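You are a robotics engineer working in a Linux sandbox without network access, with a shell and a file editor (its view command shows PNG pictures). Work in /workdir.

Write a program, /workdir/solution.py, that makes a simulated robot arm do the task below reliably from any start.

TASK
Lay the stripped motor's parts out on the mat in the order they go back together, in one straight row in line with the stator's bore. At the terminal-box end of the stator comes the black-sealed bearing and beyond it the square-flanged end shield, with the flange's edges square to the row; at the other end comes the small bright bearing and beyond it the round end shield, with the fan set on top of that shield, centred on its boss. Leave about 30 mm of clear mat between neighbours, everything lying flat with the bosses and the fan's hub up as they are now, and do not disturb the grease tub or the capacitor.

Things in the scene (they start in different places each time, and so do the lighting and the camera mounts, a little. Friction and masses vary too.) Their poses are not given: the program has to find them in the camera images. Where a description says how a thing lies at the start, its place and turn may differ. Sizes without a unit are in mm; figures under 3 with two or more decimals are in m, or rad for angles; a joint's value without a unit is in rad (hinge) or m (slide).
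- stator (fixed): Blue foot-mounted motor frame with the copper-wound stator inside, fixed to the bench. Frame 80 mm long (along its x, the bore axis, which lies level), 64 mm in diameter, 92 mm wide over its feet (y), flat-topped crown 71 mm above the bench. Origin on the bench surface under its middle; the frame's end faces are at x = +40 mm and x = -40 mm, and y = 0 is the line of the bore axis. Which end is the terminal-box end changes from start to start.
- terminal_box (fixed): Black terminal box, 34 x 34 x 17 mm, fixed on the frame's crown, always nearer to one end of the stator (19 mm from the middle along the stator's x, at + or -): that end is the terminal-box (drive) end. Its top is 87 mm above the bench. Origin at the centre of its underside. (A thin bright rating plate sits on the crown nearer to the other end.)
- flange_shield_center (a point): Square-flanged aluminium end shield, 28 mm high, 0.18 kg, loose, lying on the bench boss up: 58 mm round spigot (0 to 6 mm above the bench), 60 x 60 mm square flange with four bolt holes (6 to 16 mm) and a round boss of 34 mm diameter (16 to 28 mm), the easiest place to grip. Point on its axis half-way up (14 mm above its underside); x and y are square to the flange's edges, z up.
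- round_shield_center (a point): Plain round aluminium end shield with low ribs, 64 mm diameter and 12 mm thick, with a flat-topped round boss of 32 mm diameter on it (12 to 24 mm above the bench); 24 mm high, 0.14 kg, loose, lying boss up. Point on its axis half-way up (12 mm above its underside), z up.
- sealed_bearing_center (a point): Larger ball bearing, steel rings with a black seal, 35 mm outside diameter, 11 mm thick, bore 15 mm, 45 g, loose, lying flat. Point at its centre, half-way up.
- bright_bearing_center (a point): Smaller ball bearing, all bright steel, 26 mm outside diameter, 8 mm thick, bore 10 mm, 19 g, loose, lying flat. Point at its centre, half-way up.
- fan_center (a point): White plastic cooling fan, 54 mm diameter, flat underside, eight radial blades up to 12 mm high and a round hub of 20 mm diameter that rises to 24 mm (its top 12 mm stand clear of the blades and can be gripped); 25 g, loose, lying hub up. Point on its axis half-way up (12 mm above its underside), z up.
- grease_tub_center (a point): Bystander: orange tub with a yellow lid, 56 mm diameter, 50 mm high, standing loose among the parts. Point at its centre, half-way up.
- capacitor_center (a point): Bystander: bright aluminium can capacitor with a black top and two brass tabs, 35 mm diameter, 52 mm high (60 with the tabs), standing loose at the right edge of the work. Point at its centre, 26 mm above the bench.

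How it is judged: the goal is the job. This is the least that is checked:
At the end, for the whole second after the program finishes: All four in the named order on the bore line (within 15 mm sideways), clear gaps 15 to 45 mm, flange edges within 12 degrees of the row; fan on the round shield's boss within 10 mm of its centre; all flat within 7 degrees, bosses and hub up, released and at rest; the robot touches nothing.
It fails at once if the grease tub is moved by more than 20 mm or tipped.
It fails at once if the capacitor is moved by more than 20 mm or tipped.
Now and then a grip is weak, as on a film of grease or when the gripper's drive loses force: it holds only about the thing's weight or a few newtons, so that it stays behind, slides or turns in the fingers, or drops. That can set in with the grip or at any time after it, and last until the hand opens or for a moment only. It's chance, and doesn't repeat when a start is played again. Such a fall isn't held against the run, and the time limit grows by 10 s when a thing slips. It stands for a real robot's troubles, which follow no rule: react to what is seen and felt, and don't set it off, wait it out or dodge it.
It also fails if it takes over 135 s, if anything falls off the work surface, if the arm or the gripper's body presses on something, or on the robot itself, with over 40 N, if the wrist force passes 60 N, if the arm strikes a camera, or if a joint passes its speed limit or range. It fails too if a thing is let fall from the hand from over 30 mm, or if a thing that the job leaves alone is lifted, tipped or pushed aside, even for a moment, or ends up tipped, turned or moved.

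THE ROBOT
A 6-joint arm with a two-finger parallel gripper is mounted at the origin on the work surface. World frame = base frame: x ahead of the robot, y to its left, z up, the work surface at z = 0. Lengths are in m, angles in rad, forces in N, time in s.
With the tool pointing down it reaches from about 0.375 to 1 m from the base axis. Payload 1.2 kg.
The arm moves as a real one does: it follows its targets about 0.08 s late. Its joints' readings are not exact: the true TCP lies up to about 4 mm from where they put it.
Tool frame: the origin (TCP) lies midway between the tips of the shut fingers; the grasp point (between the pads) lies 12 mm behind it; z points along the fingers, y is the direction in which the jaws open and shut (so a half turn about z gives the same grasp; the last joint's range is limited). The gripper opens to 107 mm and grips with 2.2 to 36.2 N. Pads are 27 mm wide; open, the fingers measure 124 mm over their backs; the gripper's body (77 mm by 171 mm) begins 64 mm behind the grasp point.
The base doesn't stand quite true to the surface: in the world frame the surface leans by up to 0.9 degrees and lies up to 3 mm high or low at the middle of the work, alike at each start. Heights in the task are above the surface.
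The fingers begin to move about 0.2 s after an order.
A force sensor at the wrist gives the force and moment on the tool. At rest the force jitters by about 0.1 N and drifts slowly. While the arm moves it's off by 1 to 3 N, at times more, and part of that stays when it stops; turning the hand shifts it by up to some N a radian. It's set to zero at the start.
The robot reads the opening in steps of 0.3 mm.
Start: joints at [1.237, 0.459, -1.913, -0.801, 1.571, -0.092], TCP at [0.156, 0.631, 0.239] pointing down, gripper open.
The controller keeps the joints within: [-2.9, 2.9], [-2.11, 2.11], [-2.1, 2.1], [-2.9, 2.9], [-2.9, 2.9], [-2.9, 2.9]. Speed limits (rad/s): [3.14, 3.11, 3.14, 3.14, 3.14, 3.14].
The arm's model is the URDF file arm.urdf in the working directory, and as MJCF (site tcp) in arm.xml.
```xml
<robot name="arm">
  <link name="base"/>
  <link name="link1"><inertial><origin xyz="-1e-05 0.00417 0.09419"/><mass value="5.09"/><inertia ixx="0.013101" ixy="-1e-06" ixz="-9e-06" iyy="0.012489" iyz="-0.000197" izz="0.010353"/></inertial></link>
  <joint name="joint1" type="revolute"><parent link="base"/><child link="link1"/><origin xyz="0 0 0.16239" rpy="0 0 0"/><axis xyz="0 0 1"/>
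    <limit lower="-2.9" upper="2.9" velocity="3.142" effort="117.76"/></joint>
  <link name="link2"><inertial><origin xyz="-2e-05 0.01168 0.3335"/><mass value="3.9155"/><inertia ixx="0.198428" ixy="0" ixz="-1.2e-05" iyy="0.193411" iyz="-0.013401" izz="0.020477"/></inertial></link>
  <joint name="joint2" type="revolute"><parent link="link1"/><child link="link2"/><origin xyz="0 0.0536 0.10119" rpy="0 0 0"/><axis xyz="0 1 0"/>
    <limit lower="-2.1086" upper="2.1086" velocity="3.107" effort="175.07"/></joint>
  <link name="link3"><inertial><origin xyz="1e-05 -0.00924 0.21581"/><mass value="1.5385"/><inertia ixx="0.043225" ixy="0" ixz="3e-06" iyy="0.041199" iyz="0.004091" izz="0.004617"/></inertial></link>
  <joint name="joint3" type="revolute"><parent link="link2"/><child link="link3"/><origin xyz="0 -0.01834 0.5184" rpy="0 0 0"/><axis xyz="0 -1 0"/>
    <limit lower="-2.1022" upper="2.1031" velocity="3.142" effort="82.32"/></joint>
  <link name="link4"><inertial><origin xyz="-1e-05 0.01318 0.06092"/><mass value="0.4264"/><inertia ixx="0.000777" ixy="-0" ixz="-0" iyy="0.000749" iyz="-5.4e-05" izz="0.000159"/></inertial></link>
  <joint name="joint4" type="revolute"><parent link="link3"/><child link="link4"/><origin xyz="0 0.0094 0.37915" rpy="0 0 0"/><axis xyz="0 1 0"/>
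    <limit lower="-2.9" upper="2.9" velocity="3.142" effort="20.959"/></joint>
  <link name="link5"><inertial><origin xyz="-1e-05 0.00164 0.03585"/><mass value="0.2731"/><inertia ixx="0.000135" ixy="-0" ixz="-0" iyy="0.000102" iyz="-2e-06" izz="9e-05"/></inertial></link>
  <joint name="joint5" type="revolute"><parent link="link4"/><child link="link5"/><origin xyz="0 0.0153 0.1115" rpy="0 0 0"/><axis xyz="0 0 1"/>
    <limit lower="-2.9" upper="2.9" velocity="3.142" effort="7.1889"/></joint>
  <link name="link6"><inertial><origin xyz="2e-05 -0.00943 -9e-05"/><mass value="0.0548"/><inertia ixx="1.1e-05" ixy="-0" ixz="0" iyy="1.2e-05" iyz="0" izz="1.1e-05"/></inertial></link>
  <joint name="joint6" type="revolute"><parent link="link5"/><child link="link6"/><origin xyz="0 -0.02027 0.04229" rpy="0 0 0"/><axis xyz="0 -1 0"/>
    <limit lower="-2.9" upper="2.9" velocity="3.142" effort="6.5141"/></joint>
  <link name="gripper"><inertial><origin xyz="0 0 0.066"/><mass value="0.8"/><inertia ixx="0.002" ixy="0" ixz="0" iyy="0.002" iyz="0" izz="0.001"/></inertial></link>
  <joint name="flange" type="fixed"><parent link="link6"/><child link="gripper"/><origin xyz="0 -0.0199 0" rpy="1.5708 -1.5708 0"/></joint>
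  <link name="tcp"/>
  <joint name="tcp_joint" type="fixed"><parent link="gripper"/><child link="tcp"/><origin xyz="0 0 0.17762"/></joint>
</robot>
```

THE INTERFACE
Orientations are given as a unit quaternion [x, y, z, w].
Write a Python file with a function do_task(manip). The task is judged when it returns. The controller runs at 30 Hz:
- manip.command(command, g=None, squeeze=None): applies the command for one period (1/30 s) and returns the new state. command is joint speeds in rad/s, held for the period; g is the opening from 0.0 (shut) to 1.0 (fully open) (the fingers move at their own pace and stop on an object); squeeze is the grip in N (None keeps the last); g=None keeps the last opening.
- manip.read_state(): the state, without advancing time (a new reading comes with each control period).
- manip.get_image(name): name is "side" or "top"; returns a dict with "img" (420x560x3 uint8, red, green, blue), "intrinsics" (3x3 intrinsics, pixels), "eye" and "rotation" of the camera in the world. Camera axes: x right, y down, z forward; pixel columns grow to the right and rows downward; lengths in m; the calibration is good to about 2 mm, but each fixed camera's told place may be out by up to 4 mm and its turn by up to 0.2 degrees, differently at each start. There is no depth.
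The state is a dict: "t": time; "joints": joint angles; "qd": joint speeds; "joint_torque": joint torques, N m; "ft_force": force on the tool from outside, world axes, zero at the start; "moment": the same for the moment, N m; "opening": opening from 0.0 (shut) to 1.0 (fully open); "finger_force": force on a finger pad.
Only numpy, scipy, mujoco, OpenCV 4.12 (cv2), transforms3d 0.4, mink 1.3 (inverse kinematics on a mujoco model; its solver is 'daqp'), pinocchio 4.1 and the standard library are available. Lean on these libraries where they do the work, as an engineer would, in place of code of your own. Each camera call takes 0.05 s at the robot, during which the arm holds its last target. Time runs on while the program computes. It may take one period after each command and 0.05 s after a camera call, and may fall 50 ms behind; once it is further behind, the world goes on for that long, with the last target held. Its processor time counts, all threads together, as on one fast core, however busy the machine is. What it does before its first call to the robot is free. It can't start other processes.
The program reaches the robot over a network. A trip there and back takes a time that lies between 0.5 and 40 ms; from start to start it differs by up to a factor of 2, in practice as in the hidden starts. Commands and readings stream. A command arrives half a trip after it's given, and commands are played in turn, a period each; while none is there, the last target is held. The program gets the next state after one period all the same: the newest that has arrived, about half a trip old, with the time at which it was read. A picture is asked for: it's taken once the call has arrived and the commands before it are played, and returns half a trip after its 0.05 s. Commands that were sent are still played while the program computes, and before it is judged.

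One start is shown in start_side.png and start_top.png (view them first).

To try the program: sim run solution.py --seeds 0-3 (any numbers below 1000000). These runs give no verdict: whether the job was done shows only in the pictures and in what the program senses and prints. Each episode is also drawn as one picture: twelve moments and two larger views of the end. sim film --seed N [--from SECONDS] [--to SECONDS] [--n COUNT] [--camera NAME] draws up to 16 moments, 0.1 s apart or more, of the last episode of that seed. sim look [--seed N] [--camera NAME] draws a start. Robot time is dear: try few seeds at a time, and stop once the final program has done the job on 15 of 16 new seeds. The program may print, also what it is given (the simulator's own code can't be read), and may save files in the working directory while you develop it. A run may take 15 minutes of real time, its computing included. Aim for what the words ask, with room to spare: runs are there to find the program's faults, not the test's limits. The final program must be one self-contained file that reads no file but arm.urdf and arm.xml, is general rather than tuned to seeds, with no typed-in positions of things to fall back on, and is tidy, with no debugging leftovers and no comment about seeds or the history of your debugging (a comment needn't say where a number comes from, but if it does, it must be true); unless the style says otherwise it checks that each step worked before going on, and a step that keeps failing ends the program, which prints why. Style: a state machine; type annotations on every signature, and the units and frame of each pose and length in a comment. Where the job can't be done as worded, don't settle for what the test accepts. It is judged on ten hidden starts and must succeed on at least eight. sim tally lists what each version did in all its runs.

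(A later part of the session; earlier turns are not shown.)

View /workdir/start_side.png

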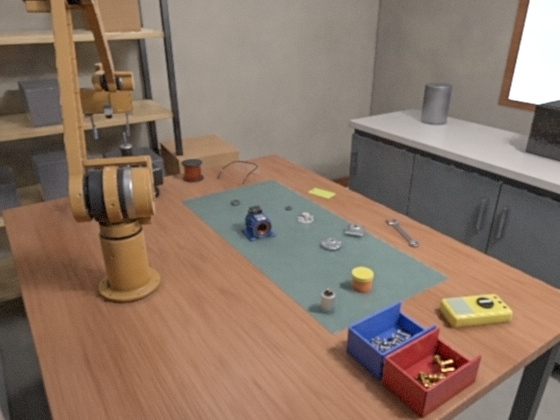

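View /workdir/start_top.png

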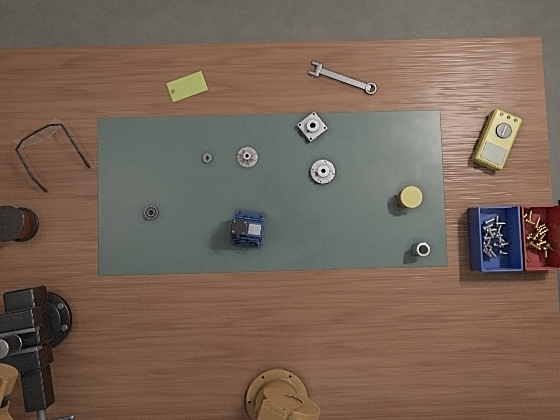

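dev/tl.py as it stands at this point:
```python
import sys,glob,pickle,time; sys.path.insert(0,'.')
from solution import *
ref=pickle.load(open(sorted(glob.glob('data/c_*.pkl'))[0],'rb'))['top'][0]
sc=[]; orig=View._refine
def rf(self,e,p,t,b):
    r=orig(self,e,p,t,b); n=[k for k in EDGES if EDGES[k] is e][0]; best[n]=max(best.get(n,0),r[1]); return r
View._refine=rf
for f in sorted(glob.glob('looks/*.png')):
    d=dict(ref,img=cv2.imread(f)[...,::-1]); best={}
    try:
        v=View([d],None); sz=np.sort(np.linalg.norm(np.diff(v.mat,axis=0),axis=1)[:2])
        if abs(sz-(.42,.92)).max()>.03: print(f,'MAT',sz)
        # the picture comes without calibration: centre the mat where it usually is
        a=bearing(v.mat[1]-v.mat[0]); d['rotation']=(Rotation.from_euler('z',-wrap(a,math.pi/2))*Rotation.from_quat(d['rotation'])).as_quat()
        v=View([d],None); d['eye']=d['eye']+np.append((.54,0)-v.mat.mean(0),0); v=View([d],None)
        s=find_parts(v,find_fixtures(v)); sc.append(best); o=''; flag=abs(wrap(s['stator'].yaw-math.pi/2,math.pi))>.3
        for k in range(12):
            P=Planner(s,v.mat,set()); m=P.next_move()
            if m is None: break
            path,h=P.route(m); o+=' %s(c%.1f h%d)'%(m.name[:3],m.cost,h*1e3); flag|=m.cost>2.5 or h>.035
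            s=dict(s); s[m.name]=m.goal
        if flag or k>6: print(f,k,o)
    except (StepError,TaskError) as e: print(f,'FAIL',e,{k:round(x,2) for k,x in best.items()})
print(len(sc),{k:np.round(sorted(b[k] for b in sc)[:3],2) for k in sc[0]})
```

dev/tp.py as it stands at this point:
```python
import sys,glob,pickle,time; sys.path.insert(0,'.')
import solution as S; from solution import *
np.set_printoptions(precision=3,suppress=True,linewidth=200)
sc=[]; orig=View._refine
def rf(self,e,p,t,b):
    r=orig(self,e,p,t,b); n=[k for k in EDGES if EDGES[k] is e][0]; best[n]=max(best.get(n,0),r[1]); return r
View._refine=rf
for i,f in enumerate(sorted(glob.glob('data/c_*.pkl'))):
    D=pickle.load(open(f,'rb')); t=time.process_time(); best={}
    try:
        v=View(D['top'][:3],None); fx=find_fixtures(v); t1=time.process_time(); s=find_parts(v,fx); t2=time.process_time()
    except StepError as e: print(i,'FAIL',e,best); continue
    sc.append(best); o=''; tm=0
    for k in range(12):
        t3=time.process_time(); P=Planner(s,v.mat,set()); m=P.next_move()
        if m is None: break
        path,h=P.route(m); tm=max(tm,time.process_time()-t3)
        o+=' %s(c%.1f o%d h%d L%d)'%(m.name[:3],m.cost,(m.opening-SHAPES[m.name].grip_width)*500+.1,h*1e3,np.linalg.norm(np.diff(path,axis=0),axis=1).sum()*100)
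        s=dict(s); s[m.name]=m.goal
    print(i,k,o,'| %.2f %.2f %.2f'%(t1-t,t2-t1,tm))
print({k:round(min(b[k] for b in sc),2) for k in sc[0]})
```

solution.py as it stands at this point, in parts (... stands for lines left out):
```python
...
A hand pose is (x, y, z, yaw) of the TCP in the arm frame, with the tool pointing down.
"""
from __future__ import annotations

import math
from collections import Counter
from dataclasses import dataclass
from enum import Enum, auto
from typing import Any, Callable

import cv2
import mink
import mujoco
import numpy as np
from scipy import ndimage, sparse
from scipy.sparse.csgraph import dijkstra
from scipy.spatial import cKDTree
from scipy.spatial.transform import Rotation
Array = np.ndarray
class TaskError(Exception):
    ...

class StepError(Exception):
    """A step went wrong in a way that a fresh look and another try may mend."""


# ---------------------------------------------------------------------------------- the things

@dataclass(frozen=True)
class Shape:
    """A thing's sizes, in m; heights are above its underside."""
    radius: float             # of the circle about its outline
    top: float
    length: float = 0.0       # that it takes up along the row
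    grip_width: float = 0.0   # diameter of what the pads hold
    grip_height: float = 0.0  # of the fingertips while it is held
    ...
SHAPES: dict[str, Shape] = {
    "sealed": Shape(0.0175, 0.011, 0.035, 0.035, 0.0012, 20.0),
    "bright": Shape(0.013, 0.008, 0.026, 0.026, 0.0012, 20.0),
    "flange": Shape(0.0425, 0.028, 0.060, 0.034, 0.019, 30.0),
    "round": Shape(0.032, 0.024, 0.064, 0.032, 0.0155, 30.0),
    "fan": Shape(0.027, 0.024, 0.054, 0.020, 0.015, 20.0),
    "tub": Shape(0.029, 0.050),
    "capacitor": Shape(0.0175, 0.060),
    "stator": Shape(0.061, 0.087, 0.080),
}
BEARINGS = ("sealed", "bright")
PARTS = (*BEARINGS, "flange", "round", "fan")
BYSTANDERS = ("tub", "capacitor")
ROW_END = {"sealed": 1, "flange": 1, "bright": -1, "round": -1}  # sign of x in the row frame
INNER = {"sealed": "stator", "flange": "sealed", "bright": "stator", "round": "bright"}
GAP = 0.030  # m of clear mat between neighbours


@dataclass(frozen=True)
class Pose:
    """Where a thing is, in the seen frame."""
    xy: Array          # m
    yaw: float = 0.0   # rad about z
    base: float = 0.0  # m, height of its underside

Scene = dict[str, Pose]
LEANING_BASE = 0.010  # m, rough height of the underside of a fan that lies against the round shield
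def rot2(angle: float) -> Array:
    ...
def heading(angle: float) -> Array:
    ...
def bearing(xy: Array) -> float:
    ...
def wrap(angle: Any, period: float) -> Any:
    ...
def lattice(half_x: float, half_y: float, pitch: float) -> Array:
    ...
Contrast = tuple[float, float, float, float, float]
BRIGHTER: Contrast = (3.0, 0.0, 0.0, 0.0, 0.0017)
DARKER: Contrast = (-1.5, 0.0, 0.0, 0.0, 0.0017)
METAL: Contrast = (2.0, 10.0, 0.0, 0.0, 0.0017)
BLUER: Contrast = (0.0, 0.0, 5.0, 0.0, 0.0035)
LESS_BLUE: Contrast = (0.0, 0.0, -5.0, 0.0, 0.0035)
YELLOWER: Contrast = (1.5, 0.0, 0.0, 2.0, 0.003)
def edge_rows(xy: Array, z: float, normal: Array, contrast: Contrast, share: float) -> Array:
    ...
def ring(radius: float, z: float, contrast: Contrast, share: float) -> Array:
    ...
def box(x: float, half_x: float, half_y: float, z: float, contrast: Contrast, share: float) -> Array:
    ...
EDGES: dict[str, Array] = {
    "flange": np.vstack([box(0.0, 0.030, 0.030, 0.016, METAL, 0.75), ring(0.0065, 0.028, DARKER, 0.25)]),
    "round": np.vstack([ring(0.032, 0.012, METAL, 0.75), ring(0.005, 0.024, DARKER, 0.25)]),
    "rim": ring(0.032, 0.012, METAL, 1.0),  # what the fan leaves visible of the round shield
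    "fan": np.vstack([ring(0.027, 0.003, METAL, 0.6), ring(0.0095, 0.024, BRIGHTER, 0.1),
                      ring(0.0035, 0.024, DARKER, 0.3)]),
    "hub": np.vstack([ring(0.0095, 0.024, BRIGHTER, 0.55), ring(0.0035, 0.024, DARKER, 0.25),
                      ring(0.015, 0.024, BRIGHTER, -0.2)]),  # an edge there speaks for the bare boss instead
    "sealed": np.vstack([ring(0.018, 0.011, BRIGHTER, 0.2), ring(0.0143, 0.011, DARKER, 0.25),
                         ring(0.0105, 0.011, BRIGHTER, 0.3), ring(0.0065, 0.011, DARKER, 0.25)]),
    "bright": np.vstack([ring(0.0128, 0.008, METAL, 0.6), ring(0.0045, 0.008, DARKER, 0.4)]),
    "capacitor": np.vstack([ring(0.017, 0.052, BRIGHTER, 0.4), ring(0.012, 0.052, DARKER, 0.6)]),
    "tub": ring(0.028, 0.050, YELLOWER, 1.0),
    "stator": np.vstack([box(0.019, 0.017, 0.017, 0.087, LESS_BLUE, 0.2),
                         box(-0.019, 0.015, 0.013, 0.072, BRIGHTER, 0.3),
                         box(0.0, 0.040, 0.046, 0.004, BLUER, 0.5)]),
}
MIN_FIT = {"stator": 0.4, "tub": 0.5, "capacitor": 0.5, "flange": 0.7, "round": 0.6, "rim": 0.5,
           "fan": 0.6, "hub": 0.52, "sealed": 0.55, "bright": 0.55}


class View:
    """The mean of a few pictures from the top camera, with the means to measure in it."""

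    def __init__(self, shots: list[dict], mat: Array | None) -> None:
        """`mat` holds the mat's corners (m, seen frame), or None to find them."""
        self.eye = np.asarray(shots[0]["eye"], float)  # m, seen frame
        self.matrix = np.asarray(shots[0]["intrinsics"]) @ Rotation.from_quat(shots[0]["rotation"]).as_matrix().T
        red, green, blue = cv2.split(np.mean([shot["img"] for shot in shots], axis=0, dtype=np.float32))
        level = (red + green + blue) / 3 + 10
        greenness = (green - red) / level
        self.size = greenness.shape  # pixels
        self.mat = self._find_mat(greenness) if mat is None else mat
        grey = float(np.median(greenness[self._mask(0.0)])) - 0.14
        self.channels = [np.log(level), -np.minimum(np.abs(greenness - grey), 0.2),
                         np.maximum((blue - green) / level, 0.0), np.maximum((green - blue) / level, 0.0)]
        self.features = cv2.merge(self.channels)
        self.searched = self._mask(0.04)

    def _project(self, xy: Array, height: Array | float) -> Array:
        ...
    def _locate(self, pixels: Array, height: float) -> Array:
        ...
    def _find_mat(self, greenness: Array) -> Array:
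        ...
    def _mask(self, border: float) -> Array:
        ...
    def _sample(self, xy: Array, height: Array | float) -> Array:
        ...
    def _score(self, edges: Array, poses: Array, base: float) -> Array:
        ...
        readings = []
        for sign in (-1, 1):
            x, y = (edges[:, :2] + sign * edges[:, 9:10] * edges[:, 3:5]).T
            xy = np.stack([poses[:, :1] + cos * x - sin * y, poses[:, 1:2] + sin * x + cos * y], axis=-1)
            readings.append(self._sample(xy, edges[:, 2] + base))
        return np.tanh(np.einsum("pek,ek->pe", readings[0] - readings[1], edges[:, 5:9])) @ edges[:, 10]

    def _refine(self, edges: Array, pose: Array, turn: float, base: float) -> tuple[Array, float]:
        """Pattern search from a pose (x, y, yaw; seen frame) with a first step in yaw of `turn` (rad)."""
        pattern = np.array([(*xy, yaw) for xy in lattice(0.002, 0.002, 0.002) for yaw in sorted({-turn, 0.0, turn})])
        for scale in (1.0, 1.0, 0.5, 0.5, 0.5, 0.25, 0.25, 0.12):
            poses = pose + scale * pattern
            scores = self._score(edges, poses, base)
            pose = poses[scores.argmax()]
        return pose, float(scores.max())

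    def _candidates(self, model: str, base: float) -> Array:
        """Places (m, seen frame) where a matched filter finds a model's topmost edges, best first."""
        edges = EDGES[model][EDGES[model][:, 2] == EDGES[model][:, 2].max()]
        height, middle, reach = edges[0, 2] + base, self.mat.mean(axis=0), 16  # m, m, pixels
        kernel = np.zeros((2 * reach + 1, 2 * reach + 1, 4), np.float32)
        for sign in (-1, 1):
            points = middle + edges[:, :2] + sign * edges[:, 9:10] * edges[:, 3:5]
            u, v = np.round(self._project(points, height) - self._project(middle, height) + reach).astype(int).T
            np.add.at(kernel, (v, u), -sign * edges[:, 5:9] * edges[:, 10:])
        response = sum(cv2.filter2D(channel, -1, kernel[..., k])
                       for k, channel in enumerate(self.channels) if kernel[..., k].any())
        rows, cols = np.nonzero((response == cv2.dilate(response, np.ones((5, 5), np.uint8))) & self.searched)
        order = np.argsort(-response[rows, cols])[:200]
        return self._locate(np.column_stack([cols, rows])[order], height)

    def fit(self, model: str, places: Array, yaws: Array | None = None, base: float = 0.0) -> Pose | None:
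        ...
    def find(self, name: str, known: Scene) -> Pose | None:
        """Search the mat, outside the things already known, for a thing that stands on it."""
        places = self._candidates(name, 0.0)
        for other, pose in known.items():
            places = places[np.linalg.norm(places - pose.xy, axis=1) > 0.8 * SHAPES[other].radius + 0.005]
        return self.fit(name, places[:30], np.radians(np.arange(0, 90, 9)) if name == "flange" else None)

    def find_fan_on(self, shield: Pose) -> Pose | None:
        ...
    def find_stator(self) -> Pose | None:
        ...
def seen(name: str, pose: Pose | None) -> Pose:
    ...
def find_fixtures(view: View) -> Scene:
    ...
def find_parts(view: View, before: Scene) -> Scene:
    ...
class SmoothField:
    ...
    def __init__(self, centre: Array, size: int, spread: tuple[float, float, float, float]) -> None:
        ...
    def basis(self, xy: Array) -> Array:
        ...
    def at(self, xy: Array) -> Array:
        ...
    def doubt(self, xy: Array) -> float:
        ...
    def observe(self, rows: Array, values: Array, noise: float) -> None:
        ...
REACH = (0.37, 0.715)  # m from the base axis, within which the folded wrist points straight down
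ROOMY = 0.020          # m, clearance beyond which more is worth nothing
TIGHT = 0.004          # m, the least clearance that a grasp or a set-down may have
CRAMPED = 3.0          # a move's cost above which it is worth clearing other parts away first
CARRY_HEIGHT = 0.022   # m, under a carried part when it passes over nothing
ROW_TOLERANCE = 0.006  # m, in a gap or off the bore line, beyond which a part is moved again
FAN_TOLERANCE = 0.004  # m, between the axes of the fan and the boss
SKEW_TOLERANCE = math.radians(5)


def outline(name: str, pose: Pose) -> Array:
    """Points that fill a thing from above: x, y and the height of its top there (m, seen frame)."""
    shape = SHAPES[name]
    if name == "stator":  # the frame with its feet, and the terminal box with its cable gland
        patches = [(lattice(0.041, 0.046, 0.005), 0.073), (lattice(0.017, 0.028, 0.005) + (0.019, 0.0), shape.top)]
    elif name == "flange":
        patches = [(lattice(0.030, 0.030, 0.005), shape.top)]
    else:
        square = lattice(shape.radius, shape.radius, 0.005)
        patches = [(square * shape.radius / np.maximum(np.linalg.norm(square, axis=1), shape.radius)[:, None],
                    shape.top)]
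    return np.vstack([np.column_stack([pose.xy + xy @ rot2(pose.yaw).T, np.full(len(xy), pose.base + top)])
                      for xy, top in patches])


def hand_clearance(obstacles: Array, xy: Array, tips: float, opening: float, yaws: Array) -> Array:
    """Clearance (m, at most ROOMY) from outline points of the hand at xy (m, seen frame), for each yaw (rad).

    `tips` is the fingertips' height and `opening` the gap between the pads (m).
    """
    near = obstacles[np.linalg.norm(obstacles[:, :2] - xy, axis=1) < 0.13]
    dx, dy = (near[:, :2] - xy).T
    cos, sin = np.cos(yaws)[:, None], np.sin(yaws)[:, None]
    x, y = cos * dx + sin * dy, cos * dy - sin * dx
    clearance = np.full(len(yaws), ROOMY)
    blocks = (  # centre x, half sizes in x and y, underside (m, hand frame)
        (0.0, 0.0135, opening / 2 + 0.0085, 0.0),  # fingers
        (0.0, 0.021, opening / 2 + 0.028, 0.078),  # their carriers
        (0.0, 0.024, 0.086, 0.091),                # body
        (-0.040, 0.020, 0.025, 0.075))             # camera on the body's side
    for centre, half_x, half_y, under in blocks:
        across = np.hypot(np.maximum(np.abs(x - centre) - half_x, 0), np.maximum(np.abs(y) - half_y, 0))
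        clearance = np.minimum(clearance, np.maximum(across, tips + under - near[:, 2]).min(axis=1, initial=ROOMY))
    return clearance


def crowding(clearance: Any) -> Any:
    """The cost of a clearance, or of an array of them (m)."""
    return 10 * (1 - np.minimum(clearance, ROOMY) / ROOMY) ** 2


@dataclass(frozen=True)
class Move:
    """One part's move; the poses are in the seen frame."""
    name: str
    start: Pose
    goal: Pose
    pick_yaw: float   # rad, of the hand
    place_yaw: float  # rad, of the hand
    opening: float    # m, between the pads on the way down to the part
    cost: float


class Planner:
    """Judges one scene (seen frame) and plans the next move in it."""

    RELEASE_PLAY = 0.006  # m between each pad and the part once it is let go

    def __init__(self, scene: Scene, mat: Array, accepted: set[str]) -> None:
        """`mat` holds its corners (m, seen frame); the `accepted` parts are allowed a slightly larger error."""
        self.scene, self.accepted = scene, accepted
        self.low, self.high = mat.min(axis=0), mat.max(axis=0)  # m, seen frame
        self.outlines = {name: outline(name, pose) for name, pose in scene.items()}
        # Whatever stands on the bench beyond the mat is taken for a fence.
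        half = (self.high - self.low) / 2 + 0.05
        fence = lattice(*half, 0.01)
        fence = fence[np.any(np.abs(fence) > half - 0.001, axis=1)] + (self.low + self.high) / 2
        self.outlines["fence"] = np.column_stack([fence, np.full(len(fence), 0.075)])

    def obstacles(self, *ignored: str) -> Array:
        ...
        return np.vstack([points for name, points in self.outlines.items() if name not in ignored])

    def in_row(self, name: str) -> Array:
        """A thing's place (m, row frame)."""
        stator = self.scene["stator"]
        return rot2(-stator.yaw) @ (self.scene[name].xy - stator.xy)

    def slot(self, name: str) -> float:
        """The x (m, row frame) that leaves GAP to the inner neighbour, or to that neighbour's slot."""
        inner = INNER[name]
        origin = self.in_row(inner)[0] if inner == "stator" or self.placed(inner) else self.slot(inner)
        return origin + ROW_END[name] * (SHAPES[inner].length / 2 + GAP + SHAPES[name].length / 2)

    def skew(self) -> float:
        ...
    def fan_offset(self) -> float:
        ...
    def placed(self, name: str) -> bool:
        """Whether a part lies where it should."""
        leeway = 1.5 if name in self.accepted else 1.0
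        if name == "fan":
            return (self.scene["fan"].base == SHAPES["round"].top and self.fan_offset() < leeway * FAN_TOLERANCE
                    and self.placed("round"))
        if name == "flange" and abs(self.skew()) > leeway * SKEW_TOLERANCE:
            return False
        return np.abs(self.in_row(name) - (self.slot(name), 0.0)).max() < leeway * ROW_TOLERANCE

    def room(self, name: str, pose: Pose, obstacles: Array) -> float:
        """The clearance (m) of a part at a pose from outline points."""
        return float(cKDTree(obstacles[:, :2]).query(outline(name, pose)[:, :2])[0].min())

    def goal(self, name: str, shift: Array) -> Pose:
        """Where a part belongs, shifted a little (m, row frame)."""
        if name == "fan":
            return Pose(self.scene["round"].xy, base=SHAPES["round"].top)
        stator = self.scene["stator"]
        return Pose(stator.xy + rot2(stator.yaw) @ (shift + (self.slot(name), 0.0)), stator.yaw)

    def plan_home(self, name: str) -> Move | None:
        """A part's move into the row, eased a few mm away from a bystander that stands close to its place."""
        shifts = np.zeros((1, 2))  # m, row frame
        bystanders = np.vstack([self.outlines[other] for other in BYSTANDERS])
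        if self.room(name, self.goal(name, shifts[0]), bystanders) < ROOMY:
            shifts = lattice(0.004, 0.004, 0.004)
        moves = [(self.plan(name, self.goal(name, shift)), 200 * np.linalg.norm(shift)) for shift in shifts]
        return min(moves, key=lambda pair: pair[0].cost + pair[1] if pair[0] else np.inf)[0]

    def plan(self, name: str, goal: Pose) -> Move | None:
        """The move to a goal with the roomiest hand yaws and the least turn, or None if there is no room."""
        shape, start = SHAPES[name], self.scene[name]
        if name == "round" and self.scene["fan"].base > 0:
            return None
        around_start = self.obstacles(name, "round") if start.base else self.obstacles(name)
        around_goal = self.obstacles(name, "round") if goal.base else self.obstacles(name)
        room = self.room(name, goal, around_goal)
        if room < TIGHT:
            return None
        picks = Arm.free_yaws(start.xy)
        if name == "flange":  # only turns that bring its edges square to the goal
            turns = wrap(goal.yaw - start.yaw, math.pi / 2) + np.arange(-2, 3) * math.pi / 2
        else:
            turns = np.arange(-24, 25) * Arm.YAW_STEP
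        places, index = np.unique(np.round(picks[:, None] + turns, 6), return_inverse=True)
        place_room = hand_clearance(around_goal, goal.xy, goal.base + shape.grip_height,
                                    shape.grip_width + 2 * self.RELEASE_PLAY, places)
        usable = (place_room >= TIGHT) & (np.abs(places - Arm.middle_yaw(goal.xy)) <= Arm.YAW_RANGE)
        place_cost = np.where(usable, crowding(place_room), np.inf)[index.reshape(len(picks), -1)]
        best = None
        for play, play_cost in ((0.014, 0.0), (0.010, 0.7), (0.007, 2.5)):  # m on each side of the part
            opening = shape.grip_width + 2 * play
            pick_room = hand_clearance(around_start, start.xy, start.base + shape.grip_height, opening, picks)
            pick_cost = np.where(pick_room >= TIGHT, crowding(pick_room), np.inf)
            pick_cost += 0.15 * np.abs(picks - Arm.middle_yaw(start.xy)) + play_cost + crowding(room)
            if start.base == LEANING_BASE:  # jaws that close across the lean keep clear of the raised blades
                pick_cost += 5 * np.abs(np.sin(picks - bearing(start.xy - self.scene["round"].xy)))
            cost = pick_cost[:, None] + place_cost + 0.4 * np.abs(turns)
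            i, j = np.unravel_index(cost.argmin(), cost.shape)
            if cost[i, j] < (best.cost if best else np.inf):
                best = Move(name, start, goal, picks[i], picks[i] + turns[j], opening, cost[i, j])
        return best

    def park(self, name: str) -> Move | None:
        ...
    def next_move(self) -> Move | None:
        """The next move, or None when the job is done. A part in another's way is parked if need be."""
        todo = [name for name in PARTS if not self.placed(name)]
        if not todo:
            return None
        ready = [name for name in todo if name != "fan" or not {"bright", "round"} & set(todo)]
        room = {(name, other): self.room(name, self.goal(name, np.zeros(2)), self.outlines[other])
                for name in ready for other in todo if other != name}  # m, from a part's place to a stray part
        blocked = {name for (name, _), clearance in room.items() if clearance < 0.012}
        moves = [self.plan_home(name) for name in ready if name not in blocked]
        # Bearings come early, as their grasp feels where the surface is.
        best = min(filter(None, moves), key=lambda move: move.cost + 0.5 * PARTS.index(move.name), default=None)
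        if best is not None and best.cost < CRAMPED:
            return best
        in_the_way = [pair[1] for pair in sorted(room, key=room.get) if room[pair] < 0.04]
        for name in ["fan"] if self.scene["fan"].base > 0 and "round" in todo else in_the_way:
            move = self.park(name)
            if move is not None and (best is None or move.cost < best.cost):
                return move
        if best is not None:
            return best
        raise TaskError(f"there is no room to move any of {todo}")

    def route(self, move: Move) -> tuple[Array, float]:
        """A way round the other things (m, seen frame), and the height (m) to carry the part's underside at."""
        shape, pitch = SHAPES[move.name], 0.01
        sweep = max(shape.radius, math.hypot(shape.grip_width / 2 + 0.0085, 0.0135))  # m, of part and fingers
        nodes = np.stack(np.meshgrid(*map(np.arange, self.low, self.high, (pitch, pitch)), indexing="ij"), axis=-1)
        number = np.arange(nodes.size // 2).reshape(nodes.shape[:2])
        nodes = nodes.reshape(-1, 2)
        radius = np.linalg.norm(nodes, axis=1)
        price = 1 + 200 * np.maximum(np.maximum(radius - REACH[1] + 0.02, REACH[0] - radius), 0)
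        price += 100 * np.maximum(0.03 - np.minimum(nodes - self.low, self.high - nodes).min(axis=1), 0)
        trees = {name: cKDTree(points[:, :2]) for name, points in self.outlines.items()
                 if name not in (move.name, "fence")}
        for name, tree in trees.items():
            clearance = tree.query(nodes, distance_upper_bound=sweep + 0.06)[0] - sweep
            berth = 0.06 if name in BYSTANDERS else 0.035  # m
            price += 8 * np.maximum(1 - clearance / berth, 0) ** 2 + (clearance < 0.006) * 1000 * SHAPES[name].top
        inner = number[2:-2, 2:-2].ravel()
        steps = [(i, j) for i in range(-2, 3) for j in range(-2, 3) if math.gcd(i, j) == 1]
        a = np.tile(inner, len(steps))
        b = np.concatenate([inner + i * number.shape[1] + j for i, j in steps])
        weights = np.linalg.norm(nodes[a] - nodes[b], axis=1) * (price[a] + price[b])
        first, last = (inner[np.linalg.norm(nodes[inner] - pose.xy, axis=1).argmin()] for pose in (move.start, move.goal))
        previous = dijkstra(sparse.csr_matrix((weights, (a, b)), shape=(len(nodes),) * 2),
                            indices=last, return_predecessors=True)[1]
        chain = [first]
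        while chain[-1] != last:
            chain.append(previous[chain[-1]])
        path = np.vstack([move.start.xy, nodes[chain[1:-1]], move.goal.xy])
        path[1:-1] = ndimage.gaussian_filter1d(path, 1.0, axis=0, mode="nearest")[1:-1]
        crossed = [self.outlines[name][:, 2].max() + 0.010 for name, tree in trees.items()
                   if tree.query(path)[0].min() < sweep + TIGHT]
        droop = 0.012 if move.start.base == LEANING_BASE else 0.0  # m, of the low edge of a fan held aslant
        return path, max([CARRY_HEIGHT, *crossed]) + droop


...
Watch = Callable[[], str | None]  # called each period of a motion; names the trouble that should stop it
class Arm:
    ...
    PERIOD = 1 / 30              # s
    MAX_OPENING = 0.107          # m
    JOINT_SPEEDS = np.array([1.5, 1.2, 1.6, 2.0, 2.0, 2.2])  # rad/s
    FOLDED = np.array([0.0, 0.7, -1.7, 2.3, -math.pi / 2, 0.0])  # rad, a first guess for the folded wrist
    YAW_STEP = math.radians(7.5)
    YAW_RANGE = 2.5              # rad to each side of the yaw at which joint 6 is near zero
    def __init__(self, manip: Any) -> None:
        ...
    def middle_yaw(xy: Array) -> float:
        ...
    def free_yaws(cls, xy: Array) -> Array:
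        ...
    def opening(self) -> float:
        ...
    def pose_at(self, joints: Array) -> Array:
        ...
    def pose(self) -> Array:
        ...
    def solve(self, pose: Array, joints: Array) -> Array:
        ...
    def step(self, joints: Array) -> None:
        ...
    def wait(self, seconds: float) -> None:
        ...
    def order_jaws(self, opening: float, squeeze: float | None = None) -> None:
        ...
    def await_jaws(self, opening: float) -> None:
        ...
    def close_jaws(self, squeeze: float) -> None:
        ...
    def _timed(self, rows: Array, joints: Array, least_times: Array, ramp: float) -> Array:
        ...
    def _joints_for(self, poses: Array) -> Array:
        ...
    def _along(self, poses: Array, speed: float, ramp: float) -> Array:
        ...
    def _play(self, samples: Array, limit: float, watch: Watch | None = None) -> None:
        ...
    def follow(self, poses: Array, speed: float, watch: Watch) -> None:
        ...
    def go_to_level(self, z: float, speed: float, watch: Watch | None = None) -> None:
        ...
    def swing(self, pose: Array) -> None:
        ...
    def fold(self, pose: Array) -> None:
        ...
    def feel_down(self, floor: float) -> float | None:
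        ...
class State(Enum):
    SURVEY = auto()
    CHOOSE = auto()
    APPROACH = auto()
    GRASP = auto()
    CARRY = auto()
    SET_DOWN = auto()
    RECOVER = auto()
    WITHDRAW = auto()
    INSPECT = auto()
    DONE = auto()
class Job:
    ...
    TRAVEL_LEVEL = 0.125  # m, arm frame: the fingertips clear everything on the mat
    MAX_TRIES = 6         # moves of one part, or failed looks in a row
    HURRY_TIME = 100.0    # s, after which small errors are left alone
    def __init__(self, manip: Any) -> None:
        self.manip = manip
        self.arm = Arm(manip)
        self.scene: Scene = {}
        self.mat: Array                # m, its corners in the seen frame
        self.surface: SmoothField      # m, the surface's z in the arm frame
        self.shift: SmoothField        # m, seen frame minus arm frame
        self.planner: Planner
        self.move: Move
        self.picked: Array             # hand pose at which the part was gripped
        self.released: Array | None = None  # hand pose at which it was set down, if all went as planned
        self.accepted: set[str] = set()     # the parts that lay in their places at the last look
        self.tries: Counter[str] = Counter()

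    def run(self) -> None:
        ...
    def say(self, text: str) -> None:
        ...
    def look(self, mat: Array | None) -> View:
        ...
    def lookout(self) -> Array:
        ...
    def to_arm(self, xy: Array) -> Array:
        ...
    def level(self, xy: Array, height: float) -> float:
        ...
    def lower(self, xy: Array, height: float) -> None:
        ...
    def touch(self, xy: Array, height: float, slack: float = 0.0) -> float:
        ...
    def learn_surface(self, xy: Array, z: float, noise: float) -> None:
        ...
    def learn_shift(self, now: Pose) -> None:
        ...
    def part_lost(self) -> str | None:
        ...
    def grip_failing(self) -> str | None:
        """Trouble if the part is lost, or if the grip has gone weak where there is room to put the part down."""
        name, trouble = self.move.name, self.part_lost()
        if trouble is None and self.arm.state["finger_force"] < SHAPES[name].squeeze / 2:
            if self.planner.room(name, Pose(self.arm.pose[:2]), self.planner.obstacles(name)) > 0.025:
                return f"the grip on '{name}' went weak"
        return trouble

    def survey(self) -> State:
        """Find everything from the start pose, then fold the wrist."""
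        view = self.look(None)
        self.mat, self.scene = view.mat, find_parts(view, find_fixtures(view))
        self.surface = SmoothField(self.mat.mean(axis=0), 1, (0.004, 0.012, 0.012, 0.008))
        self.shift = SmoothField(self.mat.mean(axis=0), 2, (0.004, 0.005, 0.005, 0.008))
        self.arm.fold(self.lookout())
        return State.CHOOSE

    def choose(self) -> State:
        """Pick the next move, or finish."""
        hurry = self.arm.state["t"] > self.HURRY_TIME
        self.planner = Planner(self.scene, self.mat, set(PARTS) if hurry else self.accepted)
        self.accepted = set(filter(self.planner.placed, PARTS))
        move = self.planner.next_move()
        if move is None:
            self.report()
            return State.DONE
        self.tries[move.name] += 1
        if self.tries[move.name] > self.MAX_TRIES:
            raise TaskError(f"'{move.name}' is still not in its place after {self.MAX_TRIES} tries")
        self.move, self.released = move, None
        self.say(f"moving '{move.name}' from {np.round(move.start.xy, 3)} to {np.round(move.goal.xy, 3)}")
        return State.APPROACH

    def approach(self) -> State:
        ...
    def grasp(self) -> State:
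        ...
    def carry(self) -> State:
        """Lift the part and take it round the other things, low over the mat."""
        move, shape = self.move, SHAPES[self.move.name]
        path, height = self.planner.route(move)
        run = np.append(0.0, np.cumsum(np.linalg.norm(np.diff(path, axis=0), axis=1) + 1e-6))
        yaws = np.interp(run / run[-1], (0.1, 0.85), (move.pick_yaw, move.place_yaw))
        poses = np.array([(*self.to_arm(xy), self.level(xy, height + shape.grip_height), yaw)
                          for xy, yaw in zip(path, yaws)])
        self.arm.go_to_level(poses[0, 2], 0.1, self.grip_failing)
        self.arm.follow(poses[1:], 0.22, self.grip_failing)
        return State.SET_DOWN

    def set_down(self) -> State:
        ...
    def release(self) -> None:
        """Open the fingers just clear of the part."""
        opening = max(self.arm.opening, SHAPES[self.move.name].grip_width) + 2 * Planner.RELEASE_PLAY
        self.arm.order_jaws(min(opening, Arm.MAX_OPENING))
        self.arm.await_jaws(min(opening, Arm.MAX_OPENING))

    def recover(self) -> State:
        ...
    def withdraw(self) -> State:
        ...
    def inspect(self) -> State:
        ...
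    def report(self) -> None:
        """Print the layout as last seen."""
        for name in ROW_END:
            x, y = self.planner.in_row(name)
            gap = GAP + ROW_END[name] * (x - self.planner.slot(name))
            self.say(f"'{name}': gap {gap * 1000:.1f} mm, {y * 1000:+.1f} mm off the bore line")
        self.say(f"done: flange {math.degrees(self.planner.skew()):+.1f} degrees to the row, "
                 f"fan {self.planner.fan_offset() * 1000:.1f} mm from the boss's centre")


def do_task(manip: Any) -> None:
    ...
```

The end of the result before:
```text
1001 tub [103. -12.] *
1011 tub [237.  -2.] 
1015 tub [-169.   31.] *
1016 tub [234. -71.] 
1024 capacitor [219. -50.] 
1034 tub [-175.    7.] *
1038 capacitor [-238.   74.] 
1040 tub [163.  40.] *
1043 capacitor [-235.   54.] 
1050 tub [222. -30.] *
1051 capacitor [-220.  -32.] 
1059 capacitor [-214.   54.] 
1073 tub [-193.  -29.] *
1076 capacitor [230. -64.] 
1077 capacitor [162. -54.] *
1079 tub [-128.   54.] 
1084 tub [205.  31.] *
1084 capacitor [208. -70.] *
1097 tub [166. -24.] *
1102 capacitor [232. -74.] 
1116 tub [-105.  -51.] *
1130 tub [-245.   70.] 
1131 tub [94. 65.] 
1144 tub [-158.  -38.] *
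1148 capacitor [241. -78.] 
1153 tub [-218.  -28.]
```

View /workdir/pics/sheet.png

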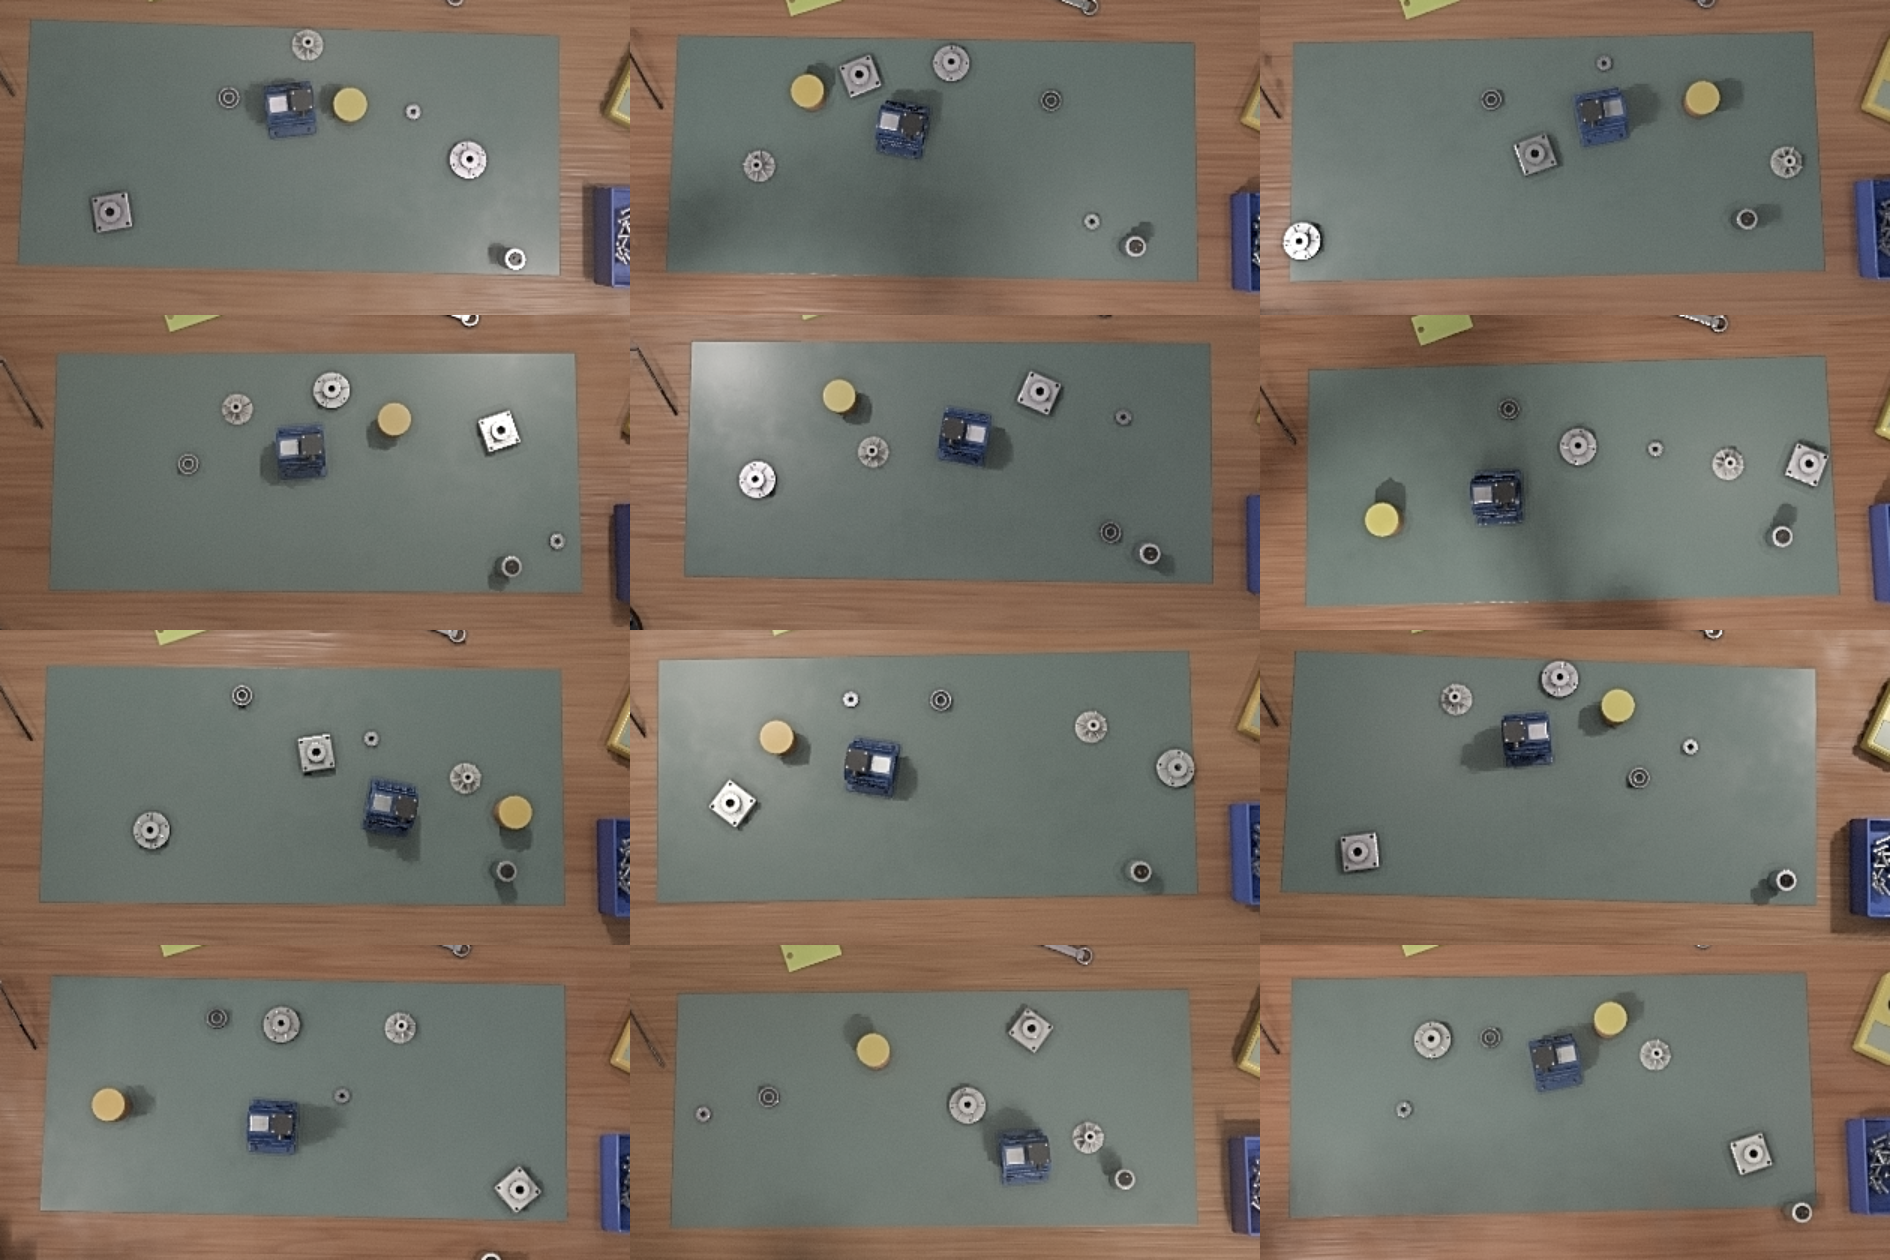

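```bash
cd /workdir; python - <<'E'
s=open('solution.py').read()
def rep(a,b):
    global s
    assert s.count(a)==1,a
    s=s.replace(a,b)
def between(a,b,new):
    global s
    i=s.index(a); j=s.index(b,i); s=s[:i]+new+s[j:]
# search region
rep("        self.searched = self._mask(0.04)\n","")
rep("        rows, cols = np.nonzero((response == cv2.dilate(response, np.ones((5, 5), np.uint8))) & self.searched)",
"""        searched = self._mask(0.15 if model in BYSTANDERS else 0.04)
        rows, cols = np.nonzero((response == cv2.dilate(response, np.ones((5, 5), np.uint8))) & searched)""")
rep('"stator": 0.4,','"stator": 0.35,')
rep('"""Search the mat, outside the things already known, for a thing that stands on it."""','"""Search on and about the mat, outside the things already known, for a thing that stands there."""')
# layout
rep('''SKEW_TOLERANCE = math.radians(5)
''','''SKEW_TOLERANCE = math.radians(5)
RELEASE_PLAY = 0.006   # m, between each pad and the part once it is let go
MAX_EASING = 0.006     # m, by which a gap or the line may be given up to keep clear of a bystander
MAX_DEVIATION = 0.010  # m, of easing and error together
''')
rep('''    RELEASE_PLAY = 0.006  # m between each pad and the part once it is let go

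''','')
s=s.replace("self.RELEASE_PLAY","RELEASE_PLAY").replace("Planner.RELEASE_PLAY","RELEASE_PLAY")
between("    def room(self","    def goal(self","")
s=s.replace("self.planner.room(","room_for(").replace("self.room(","room_for(")
rep('''def hand_clearance(''','''def room_for(name: str, pose: Pose, obstacles: Array) -> float:
    """The clearance (m) of a part at a pose from outline points."""
    return float(cKDTree(obstacles[:, :2]).query(outline(name, pose)[:, :2])[0].min())


def hand_clearance(''')
rep('''@dataclass(frozen=True)
class Move:''','''def spacing(name: str) -> float:
    """The step in x (m, row frame) from the inner neighbour's middle to a part's that leaves GAP between them."""
    return ROW_END[name] * (SHAPES[INNER[name]].length / 2 + GAP + SHAPES[name].length / 2)


def row_pose(stator: Pose, place: Array) -> Pose:
    """The pose (seen frame) on the mat, square to the row, at a place (m, row frame)."""
    return Pose(stator.xy + rot2(stator.yaw) @ place, stator.yaw)


def ease_row(scene: Scene) -> dict[str, Array]:
    """For each part of the row, how far (m, row frame) to depart from its spacing and from the bore line.

    That is nothing unless a bystander stands close. Where one stands in the way, the job ends.
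    """
    stator, easing = scene["stator"], {}
    bystanders = np.vstack([outline(name, scene[name]) for name in BYSTANDERS])
    fixtures = np.vstack([bystanders, outline("stator", stator)])

    @cache
    def room(name: str, x: float, y: float) -> float:
        """The clearance (m) of a part, and of the hand that lets it go, at a place (m, row frame)."""
        pose, shape = row_pose(stator, np.array([x, y])), SHAPES[name]
        hand = hand_clearance(fixtures, pose.xy, shape.grip_height, shape.grip_width + 2 * RELEASE_PLAY,
                              Arm.free_yaws(pose.xy))
        return min(room_for(name, pose, bystanders), hand.max())

    shifts = lattice(MAX_EASING, MAX_EASING, MAX_EASING / 2)
    for outer in ("flange", "round"):
        inner, options = INNER[outer], []
        for first, second in product(shifts, shifts):
            rooms = (room(inner, spacing(inner) + first[0], first[1]),
                     room(outer, spacing(inner) + spacing(outer) + round(first[0] + second[0], 4), second[1]))
            if min(rooms) >= TIGHT:
                options.append((crowding(np.array(rooms)).sum() + 120 * np.abs([first, second]).sum(), first, second))
        if not options:
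            raise TaskError(f"the grease tub or the capacitor stands where '{inner}' and '{outer}' belong; "
                            "the row cannot be laid out without disturbing it")
        easing[inner], easing[outer] = min(options, key=lambda option: option[0])[1:]
    return easing


@dataclass(frozen=True)
class Move:''')
rep("from enum import Enum, auto\n","from enum import Enum, auto\nfrom functools import cache\nfrom itertools import product\n")
rep('''mat: Array, accepted: set[str]) -> None:
        """`mat` holds its corners (m, seen frame); the `accepted` parts are allowed a slightly larger error."""
        self.scene, self.accepted = scene, accepted
''','''mat: Array, easing: dict[str, Array], accepted: set[str]) -> None:
        """`mat` holds its corners (m, seen frame); the `accepted` parts are allowed a slightly larger error."""
        self.scene, self.easing, self.accepted = scene, easing, accepted
''')
between("    def slot(self","    def skew(",'''    def slot(self, name: str) -> Array:
        """The place (m, row frame) on the bore line that leaves GAP to the inner neighbour, placed or yet to be."""
        inner = INNER[name]
        origin = self.in_row(inner) if inner == "stator" or self.placed(inner) else self.slot(inner) + self.easing[inner]
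        return np.array([origin[0] + spacing(name), 0.0])

''')
rep('''        return np.abs(self.in_row(name) - (self.slot(name), 0.0)).max() < leeway * ROW_TOLERANCE
''','''        deviation = self.in_row(name) - self.slot(name)
        return (np.abs(deviation - self.easing[name]).max() < leeway * ROW_TOLERANCE
                and np.abs(deviation).max() < MAX_DEVIATION)
''')
between("    def goal(self","    def plan(self",'''    def goal(self, name: str) -> Pose:
        """Where a part belongs."""
        if name == "fan":
            return Pose(self.scene["round"].xy, base=SHAPES["round"].top)
        return row_pose(self.scene["stator"], self.slot(name) + self.easing[name])

''')
rep("self.goal(name, np.zeros(2))","self.goal(name)")
rep("[self.plan_home(name) for","[self.plan(name, self.goal(name)) for")
rep('''        self.planner = Planner(self.scene, self.mat, set(PARTS)''','''        self.planner = Planner(self.scene, self.mat, self.easing, set(PARTS)''')
rep('''        self.planner: Planner
''','''        self.easing: dict[str, Array]  # m, row frame
        self.planner: Planner
''')
rep('''        self.surface = SmoothField(''','''        self.easing = ease_row(self.scene)
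        self.surface = SmoothField(''')
rep('''            x, y = self.planner.in_row(name)
            gap = GAP + ROW_END[name] * (x - self.planner.slot(name))
''','''            x, y = self.planner.in_row(name) - self.planner.slot(name)
            gap = GAP + ROW_END[name] * x
''')
# height profile
rep('''tuple[Array, float]:
        """A way round the other things (m, seen frame), and the height (m) to carry the part's underside at."""''','''tuple[Array, Array]:
        """A way round the other things (m, seen frame), and the height (m) of the part's underside along it."""''')
between("        crossed = [","        droop =",'''        heights = np.full(len(path), CARRY_HEIGHT)
        for name, tree in trees.items():  # rise in good time over whatever the way cannot avoid
            close = path[tree.query(path)[0] < sweep + (0.010 if name in BYSTANDERS else 0.005)]
            over = np.any(np.linalg.norm(path[:, None] - close, axis=-1) < 0.06, axis=1)
            heights[over] = np.maximum(heights[over], self.outlines[name][:, 2].max() + 0.010)
''')
rep("return path, max([CARRY_HEIGHT, *crossed]) + droop","return path, heights + droop")
rep("path, height = self.planner.route(move)","path, heights = self.planner.route(move)")
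rep("for xy, yaw in zip(path, yaws)","for xy, height, yaw in zip(path, heights, yaws)")
rep("price += 8 * np.maximum(1 - clearance / berth, 0) ** 2 + (clearance < 0.006) * 1000 * SHAPES[name].top",
    "price += 8 * np.maximum(1 - clearance / berth, 0) ** 2 + (clearance < berth / 4) * 1000 * SHAPES[name].top")
open('solution.py','w').write(s)
for f in ('dev/tl.py','dev/tp.py'):
    t=open(f).read().replace("Planner(s,v.mat,set())","Planner(s,v.mat,ez,set())").replace("h*1e3","h.max()*1e3").replace("h>.035","h.max()>.035").replace("for k in range(12):","t0=time.process_time(); ez=ease_row(s); te=time.process_time()-t0; flag=any(e.any() for e in ez.values()); o=str({k:e*1e3 for k,e in ez.items() if e.any()})+' %.2f'%te\n"+(' '*8 if 'tl' in f else ' '*4)+"for k in range(12):")
    open(f,'w').write(t)
E
python dev/tl.py; python dev/tp.py | awk '$2!=5 || $3!="{}"'
```

```text
looks/1001.png FAIL the grease tub or the capacitor stands where 'sealed' and 'flange' belong; the row cannot be laid out without disturbing it {'stator': 0.56, 'tub': 0.8, 'capacitor': 0.86, 'flange': 0.94, 'round': 0.97, 'fan': 0.79, 'sealed': 0.89, 'bright': 0.9}
looks/1011.png 5 {'flange': array([-3.,  0.])} 0.10 sea(c0.2 h22) rou(c0.0 h22) fla(c0.6 h60) bri(c1.8 h22) fan(c0.0 h34)
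looks/1015.png FAIL the grease tub or the capacitor stands where 'bright' and 'round' belong; the row cannot be laid out without disturbing it {'stator': 0.69, 'tub': 0.82, 'capacitor': 0.95, 'flange': 0.96, 'round': 0.97, 'fan': 0.93, 'sealed': 0.91, 'bright': 0.92}
looks/1024.png 5 {'flange': array([-3.,  0.])} 0.10 sea(c0.2 h22) bri(c0.2 h22) rou(c0.0 h22) fla(c0.6 h22) fan(c0.0 h34)
looks/1034.png FAIL the grease tub or the capacitor stands where 'bright' and 'round' belong; the row cannot be laid out without disturbing it {'stator': 0.69, 'tub': 0.79, 'capacitor': 0.94, 'flange': 0.92, 'round': 0.98, 'fan': 0.91, 'sealed': 0.91, 'bright': 0.86}
looks/1040.png FAIL the grease tub or the capacitor stands where 'sealed' and 'flange' belong; the row cannot be laid out without disturbing it {'stator': 0.62, 'tub': 0.76, 'capacitor': 0.92, 'flange': 0.98, 'round': 0.97, 'fan': 0.87, 'sealed': 0.89, 'bright': 0.9}
looks/1050.png 5 {'sealed': array([-6.,  0.]), 'flange': array([-6.,  0.])} 0.10 sea(c0.5 h22) bri(c0.2 h22) rou(c0.0 h22) fan(c0.0 h34) fla(c2.9 h60)
looks/1058.png 5 {} 0.09 sea(c0.1 h22) bri(c0.5 h22) fla(c0.3 h60) rou(c0.0 h22) fan(c0.0 h34)
looks/1073.png FAIL the grease tub or the capacitor stands where 'bright' and 'round' belong; the row cannot be laid out without disturbing it {'stator': 0.7, 'tub': 0.85, 'capacitor': 0.95, 'flange': 0.95, 'round': 0.97, 'fan': 0.89, 'sealed': 0.88, 'bright': 0.92}
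looks/1077.png 5 {'flange': array([0., 6.])} 0.10 bri(c0.2 h22) rou(c0.0 h22) fan(c0.0 h34) sea(c0.3 h22) fla(c1.7 h69)
looks/1079.png 5 {'bright': array([-6., -6.]), 'round': array([-6., -6.])} 0.10 sea(c0.4 h22) bri(c0.8 h22) fla(c0.3 h22) rou(c1.5 h22) fan(c0.2 h34)
looks/1084.png FAIL the grease tub or the capacitor stands where 'sealed' and 'flange' belong; the row cannot be laid out without disturbing it {'stator': 0.65, 'tub': 0.82, 'capacitor': 0.9, 'flange': 0.92, 'round': 0.97, 'fan': 0.92, 'sealed': 0.96, 'bright': 0.93}
looks/1097.png FAIL the grease tub or the capacitor stands where 'sealed' and 'flange' belong; the row cannot be laid out without disturbing it {'stator': 0.66, 'tub': 0.73, 'capacitor': 0.95, 'flange': 0.97, 'round': 0.9, 'fan': 0.86, 'sealed': 0.92, 'bright': 0.94}
looks/1109.png 5 {} 0.09 sea(c0.9 h38) bri(c0.2 h22) fla(c0.0 h22) rou(c0.0 h22) fan(c0.0 h34)
looks/1116.png 6 {'bright': array([-6.,  0.])} 0.12 sea(c0.2 h22) fla(c0.1 h22) fan(c0.0 h22) rou(c0.2 h22) bri(c6.5 h60) fan(c0.0 h34)
looks/1127.png 5 {} 0.10 rou(c1.4 h22) bri(c2.6 h22) sea(c0.2 h22) fla(c0.4 h34) fan(c0.0 h34)
looks/1131.png 5 {'sealed': array([ 0., -6.])} 0.11 rou(c0.2 h22) fla(c0.2 h22) bri(c0.2 h22) fan(c0.0 h34) sea(c4.2 h22)
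looks/1144.png FAIL the grease tub or the capacitor stands where 'bright' and 'round' belong; the row cannot be laid out without disturbing it {'stator': 0.71, 'tub': 0.84, 'capacitor': 0.97, 'flange': 0.97, 'round': 0.97, 'fan': 0.87, 'sealed': 0.94, 'bright': 0.96}
looks/1153.png 5 {'bright': array([3., 0.]), 'round': array([6., 0.])} 0.10 sea(c0.2 h22) fla(c0.1 h22) bri(c0.8 h22) rou(c1.1 h22) fan(c0.1 h34)
160 {'stator': array([0.44, 0.53, 0.56]), 'tub': array([0.71, 0.72, 0.73]), 'capacitor': array([0.82, 0.85, 0.86]), 'flange': array([0.9 , 0.9 , 0.91]), 'round': array([0.84, 0.9 , 0.9 ]), 'fan': array([0.7 , 0.78, 0.79]), 'sealed': array([0.77, 0.79, 0.8 ]), 'bright': array([0.69, 0.76, 0.78])}
2 7 {} 0.09 bri(c0.4 o14 h22 L17) rou(c0.0 o14 h22 L8) fla(c0.0 o14 h22 L8) sea(c0.3 o14 h22 L63) fan(c0.0 o14 h22 L7) rou(c0.0 o14 h22 L36) fan(c0.0 o14 h34 L12) | 0.40 0.15 0.02
6 6 {} 0.10 sea(c0.4 o14 h22 L50) bri(c0.4 o14 h22 L49) fla(c0.5 o14 h34 L26) fan(c0.0 o14 h22 L9) rou(c0.0 o14 h22 L38) fan(c0.0 o14 h34 L13) | 0.38 0.17 0.02
21 5 {'sealed': array([6., 3.]), 'flange': array([6., 0.])} 0.10 rou(c0.0 o14 h22 L5) bri(c0.3 o14 h22 L33) fla(c0.7 o14 h22 L72) fan(c0.0 o14 h34 L20) sea(c9.8 o14 h60 L63) | 0.39 0.16 0.02
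23 6 {} 0.09 sea(c0.3 o14 h22 L50) fla(c0.1 o14 h22 L62) fan(c0.0 o14 h22 L9) bri(c0.4 o14 h22 L75) rou(c0.0 o14 h22 L11) fan(c0.0 o14 h34 L25) | 0.38 0.16 0.02
28 5 {'round': array([ 0., -6.])} 0.11 sea(c0.2 o14 h22 L24) bri(c0.3 o14 h22 L12) fla(c0.3 o14 h22 L53) rou(c0.7 o14 h22 L83) fan(c0.0 o14 h34 L78) | 0.38 0.17 0.02
{'stator': 0.57, 'tub': 0.75, 'capacitor': 0.82, 'flange': 0.9, 'round': 0.9, 'fan': 0.73, 'sealed': 0.8, 'bright': 0.77}
```

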